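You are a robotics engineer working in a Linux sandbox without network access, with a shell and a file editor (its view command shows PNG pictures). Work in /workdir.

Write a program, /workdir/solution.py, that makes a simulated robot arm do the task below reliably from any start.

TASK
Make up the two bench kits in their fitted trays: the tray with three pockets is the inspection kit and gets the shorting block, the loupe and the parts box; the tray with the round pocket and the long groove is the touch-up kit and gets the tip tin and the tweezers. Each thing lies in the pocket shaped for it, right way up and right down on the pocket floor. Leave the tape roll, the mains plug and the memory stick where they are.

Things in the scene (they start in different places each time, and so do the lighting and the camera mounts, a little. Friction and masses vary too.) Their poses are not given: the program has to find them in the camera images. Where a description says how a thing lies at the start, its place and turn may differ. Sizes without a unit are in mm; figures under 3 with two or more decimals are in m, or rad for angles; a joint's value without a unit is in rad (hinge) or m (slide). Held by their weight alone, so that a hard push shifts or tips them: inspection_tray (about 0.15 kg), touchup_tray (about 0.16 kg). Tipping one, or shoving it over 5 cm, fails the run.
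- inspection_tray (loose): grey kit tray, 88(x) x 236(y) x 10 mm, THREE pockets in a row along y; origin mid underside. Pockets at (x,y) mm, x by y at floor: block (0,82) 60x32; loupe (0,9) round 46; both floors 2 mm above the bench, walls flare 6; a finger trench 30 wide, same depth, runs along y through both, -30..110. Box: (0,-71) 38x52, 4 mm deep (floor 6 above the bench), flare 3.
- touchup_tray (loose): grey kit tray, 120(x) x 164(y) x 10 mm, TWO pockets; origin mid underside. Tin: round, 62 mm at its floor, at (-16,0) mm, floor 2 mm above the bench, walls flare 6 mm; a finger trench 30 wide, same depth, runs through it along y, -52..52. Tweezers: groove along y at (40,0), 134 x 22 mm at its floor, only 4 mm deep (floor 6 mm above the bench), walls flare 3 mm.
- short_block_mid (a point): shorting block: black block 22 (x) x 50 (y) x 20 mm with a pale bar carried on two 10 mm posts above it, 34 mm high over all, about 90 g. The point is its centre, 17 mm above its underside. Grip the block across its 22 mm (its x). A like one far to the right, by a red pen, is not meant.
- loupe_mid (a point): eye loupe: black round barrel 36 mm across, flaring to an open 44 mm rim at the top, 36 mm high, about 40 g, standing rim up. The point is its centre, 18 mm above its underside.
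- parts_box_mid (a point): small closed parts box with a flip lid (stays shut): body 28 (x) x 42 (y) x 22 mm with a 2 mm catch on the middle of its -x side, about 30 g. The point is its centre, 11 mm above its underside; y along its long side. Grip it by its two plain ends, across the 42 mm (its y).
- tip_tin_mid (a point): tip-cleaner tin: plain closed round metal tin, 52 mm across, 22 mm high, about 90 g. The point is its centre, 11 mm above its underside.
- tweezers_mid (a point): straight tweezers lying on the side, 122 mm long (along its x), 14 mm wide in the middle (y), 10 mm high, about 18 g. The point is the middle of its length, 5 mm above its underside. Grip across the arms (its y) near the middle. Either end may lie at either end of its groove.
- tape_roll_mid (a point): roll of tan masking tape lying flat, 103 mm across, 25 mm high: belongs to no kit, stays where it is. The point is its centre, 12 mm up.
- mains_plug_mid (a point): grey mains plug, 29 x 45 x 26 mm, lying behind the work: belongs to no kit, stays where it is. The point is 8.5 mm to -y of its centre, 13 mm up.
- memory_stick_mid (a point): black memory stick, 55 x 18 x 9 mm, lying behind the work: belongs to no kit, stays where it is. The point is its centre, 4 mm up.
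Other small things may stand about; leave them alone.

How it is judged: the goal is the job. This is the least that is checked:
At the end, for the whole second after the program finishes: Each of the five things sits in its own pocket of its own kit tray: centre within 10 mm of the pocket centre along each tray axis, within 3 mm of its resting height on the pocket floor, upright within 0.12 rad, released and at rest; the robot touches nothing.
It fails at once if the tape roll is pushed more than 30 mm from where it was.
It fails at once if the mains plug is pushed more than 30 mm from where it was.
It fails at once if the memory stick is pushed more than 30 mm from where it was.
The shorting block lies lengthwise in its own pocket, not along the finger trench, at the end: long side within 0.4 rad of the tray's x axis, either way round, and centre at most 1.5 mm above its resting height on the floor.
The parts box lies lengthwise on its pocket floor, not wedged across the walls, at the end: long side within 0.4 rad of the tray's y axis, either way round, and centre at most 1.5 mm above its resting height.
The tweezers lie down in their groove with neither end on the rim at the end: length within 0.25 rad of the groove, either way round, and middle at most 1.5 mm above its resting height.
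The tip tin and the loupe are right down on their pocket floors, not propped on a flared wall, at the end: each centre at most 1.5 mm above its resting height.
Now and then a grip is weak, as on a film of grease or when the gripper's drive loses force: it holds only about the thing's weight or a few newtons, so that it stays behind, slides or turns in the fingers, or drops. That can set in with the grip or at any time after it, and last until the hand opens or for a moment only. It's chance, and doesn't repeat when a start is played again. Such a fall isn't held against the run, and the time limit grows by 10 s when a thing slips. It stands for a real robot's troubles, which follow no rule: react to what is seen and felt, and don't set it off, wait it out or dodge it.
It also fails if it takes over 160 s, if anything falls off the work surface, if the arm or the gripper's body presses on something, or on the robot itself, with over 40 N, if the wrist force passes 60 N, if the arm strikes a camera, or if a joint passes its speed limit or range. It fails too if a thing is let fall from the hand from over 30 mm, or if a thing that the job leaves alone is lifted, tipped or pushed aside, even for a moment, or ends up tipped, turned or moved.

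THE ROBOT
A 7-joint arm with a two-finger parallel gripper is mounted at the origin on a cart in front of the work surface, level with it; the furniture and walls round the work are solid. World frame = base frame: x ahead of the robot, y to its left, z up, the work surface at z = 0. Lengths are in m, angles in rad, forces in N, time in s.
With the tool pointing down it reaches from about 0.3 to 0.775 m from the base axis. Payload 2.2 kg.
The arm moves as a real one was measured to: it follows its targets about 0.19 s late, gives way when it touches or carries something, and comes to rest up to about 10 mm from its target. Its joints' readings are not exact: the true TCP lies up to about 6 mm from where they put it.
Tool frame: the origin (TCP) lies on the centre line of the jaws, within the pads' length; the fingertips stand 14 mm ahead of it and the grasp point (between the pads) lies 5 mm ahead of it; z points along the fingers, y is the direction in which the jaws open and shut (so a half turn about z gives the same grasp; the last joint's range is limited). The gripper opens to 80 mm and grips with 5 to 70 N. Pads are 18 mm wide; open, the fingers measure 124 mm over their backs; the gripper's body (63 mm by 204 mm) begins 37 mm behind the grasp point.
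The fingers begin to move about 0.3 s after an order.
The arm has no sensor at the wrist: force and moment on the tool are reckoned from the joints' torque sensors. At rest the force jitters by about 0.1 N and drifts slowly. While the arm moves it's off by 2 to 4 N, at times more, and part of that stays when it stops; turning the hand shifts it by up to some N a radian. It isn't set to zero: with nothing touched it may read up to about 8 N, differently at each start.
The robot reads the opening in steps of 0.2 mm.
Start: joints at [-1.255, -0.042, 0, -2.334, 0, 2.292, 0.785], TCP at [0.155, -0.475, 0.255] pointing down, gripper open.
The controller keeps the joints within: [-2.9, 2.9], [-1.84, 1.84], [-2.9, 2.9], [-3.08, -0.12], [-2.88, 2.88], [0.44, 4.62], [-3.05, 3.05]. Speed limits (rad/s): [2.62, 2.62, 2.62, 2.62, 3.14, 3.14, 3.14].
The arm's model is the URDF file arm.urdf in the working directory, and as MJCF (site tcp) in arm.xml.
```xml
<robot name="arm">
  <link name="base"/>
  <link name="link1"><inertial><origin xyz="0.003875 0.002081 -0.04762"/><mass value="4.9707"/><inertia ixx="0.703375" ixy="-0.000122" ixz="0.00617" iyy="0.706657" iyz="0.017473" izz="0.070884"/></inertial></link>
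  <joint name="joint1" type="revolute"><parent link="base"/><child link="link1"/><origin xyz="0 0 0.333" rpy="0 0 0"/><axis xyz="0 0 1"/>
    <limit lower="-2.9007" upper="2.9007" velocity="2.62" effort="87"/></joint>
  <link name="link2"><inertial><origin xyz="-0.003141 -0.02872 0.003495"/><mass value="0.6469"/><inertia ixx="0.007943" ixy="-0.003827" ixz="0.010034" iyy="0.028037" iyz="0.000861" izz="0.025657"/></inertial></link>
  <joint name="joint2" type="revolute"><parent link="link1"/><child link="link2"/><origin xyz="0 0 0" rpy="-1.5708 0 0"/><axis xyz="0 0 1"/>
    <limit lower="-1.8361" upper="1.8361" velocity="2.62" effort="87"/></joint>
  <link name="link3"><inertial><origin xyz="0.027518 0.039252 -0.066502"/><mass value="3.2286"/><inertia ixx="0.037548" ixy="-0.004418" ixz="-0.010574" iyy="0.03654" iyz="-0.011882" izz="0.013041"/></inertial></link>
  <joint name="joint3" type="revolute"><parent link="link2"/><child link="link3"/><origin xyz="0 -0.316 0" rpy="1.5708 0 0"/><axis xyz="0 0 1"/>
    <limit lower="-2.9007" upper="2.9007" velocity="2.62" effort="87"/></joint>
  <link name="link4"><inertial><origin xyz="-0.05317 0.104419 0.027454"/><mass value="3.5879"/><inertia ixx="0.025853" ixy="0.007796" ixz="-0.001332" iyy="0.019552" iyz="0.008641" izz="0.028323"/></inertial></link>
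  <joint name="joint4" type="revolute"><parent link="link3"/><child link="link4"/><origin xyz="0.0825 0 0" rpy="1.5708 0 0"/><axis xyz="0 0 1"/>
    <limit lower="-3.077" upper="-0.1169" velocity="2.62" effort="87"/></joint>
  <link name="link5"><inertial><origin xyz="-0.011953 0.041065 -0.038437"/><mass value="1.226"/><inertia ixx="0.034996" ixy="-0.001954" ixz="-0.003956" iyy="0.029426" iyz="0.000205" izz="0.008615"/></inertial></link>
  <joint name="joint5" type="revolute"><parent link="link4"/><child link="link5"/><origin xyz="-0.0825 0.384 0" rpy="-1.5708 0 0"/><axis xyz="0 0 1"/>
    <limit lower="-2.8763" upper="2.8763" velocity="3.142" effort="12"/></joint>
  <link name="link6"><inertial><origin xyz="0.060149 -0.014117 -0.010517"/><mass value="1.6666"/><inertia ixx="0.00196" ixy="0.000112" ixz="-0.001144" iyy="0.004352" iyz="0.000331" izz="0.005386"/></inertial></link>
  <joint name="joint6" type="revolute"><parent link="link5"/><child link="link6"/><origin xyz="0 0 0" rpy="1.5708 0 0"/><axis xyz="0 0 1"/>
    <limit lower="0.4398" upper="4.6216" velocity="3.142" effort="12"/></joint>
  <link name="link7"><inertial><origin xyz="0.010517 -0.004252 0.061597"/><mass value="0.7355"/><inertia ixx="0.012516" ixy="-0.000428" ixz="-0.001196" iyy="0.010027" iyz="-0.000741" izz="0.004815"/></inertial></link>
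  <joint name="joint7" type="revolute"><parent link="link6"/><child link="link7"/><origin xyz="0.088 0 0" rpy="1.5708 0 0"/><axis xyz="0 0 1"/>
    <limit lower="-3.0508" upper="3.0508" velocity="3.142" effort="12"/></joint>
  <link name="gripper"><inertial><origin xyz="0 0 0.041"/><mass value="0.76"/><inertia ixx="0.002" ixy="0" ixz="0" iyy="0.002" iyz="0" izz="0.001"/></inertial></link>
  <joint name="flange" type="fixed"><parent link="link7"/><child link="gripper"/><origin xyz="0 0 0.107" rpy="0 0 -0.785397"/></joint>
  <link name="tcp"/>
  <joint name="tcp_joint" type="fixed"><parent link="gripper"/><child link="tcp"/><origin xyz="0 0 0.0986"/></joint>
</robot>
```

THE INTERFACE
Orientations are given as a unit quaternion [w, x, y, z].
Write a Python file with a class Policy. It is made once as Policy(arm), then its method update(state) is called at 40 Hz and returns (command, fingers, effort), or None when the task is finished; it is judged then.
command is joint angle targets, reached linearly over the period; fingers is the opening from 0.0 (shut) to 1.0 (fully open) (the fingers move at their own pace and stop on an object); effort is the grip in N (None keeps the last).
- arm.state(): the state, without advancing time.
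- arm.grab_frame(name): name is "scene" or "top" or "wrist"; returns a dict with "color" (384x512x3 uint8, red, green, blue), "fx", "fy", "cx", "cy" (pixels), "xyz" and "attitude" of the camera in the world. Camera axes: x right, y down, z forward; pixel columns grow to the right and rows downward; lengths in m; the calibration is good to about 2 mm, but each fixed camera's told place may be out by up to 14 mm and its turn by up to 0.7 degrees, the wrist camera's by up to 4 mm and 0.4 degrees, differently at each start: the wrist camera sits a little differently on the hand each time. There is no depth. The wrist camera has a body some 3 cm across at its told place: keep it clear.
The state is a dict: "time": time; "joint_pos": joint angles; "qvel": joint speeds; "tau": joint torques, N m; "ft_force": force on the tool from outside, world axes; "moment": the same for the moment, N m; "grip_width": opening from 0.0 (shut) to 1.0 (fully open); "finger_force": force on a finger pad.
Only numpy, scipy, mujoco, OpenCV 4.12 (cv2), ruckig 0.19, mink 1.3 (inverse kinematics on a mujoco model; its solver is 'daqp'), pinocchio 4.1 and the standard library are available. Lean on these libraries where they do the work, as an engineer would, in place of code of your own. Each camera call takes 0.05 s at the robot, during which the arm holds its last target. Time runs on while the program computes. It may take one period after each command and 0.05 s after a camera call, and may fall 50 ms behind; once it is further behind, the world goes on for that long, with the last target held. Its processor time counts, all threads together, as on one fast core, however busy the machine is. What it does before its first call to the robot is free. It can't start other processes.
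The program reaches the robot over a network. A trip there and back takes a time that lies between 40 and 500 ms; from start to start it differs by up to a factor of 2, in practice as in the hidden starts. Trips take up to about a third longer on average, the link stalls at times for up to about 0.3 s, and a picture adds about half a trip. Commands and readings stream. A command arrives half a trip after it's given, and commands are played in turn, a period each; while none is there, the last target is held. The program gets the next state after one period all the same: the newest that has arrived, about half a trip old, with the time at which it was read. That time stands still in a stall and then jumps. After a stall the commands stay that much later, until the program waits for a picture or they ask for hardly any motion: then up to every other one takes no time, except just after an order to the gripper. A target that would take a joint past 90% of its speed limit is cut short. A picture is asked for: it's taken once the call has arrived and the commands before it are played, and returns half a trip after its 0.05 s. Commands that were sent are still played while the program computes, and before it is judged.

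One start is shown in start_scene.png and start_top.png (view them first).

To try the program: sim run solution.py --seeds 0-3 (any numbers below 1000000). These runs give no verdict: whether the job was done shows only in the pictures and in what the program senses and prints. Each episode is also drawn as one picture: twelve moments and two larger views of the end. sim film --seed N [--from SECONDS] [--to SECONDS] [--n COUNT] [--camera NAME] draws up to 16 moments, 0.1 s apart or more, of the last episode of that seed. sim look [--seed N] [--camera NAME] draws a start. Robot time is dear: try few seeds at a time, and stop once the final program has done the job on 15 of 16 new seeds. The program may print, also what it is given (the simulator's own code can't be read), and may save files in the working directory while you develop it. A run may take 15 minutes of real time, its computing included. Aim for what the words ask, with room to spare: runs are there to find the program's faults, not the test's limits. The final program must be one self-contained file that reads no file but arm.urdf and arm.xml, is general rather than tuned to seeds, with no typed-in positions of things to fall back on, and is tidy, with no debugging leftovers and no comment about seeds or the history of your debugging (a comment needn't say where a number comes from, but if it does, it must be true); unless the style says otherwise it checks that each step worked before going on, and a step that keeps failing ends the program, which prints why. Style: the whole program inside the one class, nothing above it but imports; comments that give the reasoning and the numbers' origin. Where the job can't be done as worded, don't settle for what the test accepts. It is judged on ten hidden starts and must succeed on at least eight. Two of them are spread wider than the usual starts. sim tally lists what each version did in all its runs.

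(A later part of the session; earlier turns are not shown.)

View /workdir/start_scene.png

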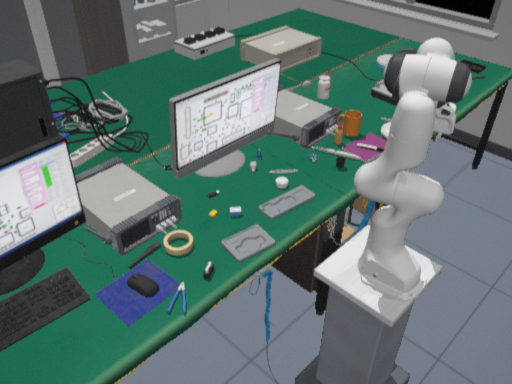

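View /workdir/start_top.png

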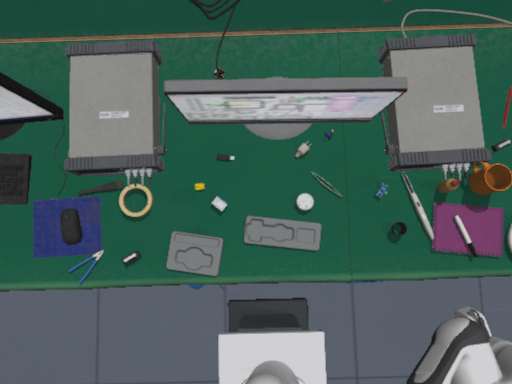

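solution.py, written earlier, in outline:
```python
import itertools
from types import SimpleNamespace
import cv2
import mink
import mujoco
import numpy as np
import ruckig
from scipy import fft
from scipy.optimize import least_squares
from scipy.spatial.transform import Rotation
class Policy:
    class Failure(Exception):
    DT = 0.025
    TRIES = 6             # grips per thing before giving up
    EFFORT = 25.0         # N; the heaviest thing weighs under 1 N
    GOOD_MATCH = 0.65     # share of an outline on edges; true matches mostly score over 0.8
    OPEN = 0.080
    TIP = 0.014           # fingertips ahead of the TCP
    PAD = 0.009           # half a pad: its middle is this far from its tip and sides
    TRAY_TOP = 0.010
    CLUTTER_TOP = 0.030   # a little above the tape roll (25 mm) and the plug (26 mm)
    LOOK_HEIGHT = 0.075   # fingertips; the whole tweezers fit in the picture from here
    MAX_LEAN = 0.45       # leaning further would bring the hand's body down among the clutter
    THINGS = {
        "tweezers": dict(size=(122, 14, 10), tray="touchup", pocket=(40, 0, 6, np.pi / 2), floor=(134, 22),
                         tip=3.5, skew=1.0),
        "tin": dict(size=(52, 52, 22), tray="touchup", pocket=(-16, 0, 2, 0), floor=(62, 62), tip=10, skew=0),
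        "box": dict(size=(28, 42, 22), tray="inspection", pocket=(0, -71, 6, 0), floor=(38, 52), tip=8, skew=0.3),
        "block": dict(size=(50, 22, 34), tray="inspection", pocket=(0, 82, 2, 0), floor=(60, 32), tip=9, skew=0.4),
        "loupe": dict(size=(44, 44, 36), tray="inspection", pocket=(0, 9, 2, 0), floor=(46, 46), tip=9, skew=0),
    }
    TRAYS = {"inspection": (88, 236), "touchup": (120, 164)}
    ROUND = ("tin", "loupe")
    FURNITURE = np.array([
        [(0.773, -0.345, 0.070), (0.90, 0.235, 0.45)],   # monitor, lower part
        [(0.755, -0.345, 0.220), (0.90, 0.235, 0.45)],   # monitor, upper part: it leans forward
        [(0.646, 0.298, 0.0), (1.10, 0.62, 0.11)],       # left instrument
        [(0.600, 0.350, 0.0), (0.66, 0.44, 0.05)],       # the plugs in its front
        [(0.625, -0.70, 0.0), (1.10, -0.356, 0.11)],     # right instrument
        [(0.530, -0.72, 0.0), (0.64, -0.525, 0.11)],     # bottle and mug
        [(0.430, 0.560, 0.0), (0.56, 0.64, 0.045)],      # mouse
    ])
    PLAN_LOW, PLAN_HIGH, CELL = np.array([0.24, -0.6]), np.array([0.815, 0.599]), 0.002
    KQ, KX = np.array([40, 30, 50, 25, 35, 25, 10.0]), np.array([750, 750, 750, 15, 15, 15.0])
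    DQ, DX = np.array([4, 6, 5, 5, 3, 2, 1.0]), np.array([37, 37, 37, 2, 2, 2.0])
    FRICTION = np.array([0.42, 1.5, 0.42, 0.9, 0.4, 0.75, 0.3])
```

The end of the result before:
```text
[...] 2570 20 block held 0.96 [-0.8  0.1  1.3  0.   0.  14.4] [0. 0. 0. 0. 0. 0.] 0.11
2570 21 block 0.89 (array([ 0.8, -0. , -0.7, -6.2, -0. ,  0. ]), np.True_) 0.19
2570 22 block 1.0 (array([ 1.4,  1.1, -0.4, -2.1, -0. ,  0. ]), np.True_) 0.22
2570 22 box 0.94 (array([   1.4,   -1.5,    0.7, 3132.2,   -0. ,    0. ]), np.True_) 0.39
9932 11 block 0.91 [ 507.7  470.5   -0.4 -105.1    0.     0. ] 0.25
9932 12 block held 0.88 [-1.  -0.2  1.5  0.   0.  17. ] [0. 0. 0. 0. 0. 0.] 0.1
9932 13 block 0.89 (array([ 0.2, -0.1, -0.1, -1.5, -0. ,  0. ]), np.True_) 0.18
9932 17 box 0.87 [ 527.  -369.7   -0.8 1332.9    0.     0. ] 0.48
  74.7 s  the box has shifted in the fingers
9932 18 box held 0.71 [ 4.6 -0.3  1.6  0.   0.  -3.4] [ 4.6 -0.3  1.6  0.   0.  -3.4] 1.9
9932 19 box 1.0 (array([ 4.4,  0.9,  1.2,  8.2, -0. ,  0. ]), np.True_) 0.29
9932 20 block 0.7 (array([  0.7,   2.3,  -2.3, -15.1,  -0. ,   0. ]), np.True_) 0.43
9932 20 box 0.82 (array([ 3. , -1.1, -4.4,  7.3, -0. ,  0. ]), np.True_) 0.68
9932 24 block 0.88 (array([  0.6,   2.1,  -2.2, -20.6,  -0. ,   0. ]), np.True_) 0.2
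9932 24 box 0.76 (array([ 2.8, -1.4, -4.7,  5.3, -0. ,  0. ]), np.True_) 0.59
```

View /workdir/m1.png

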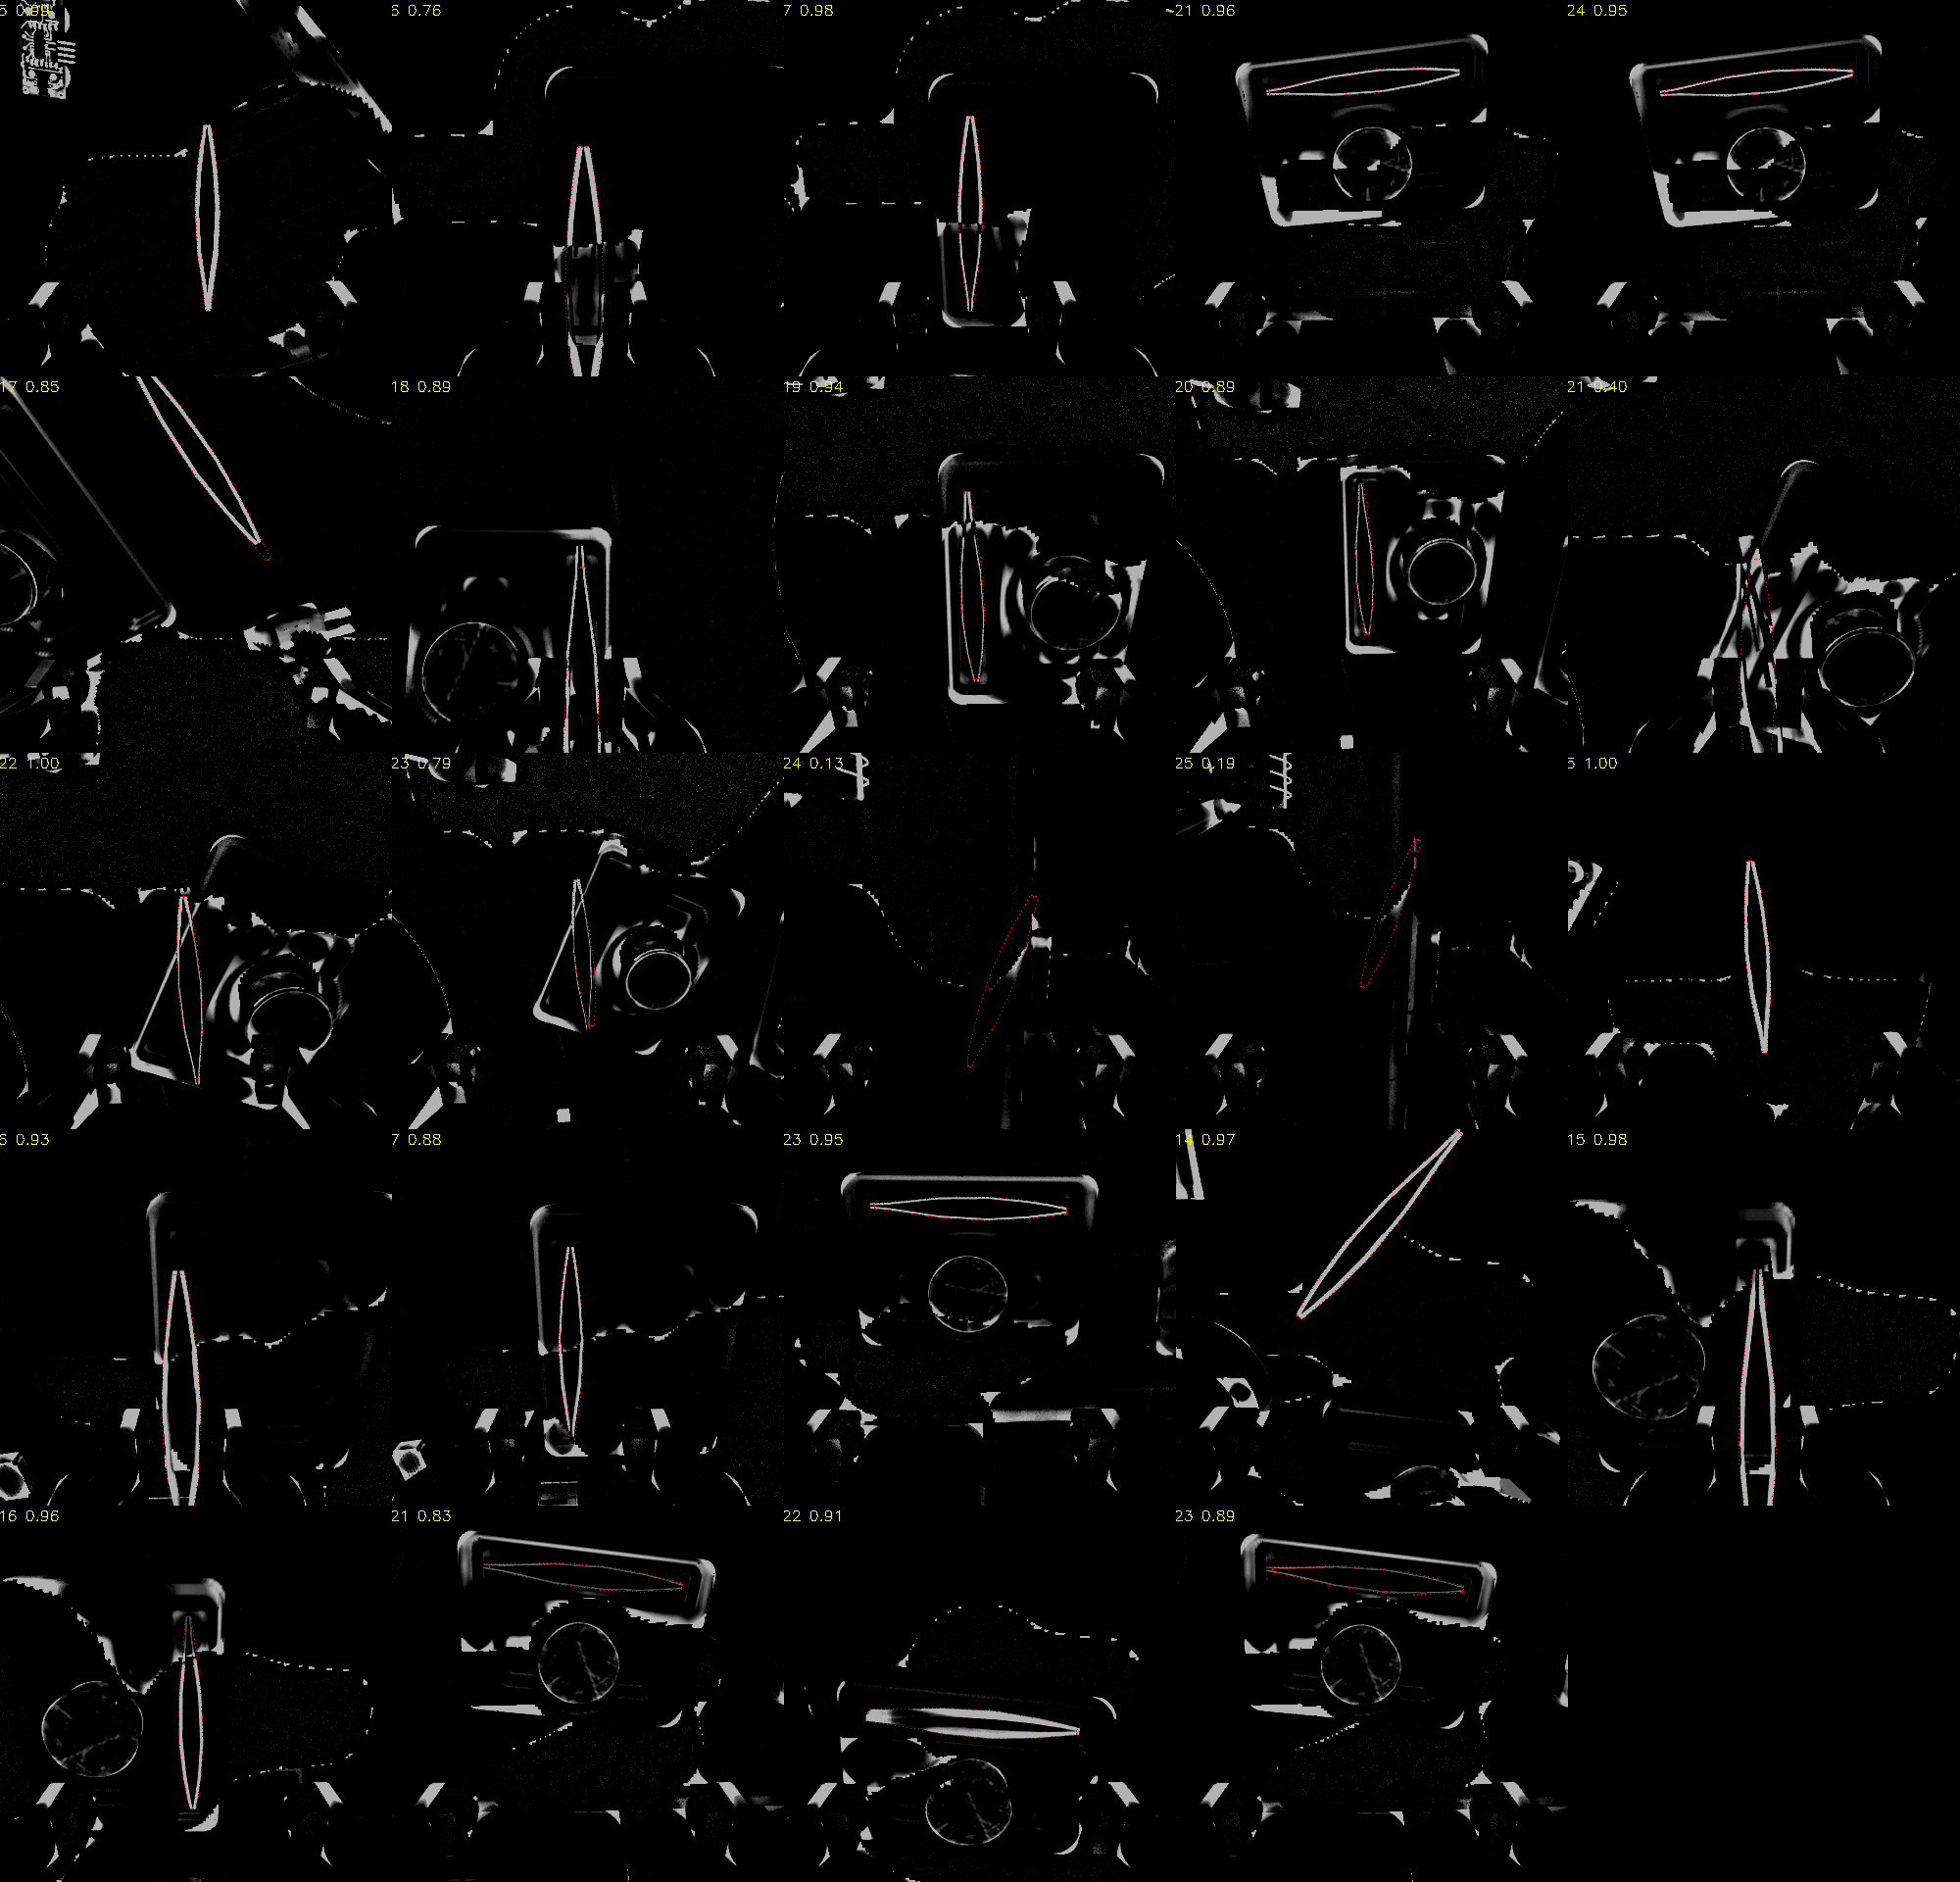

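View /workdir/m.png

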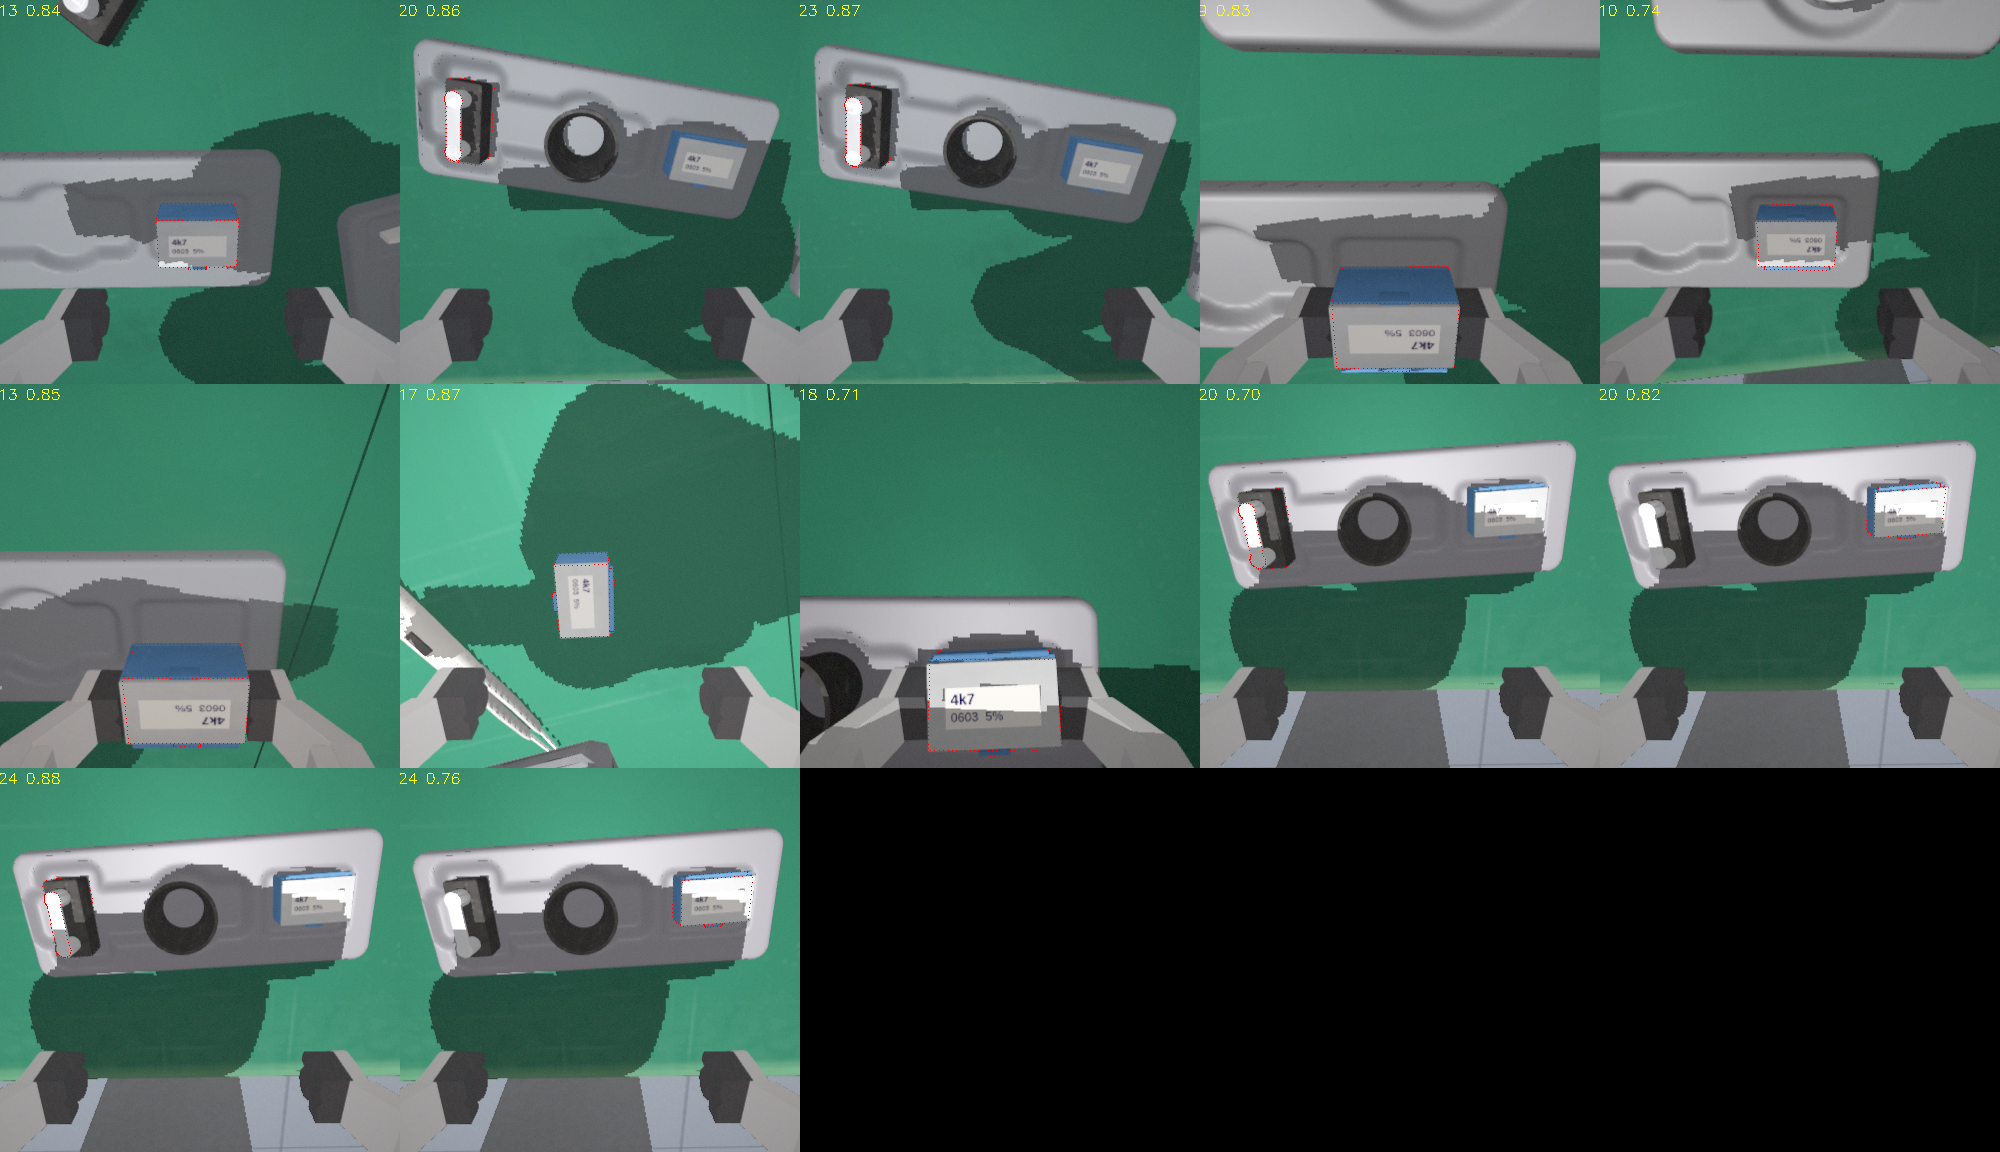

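```bash
cd /workdir; cat > t11.py <<'E'
import pickle,numpy as np,cv2
from solution import Policy
p=Policy(None);ims=[]
for k,i,a in (('2311',9,np.pi),('2570',13,np.pi),('1194',12,0),('9932',18,0)):
    log,frs,fits,txt,mount,told=pickle.load(open(f'old/{k}.pkl','rb'));f=frs[i];v=p.view_of(f);v.camera=mount
    ins=f['held']['inside'].copy();ins[3]=a
    q,sc=p.fit(v,p.shapes['box'],ins,(.005,.001,0,0,0,0));print(q-ins,sc)
    A=np.array([[5,0,-5*165],[0,5,-5*240.]]);im=cv2.warpAffine(f['color'][...,::-1].copy(),A,(900,720),flags=2)
    for u in p.contour(v,p.shapes['box'],p.frame(q),4)[1]:cv2.circle(im,tuple((A@np.r_[u,1]).round().astype(int).tolist()),2,(0,0,255),-1)
    ims.append(im)
cv2.imwrite('m.png',np.vstack([np.hstack(ims[:2]),np.hstack(ims[2:])]))
E
python t11.py
```

View /workdir/m.png

```text
[-0.00115288  0.00017655  0.          0.          0.          0.        ] 0.806930693069307
[ 7.56207392e-05 -4.66211461e-05  0.00000000e+00  0.00000000e+00
  0.00000000e+00  0.00000000e+00] 0.6521739130434783
[-2.36205726e-04 -7.98186601e-05  0.00000000e+00  0.00000000e+00
  0.00000000e+00  0.00000000e+00] 1.0
[0.00319987 0.00017881 0.         0.         0.         0.        ] 0.6126126126126126
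```

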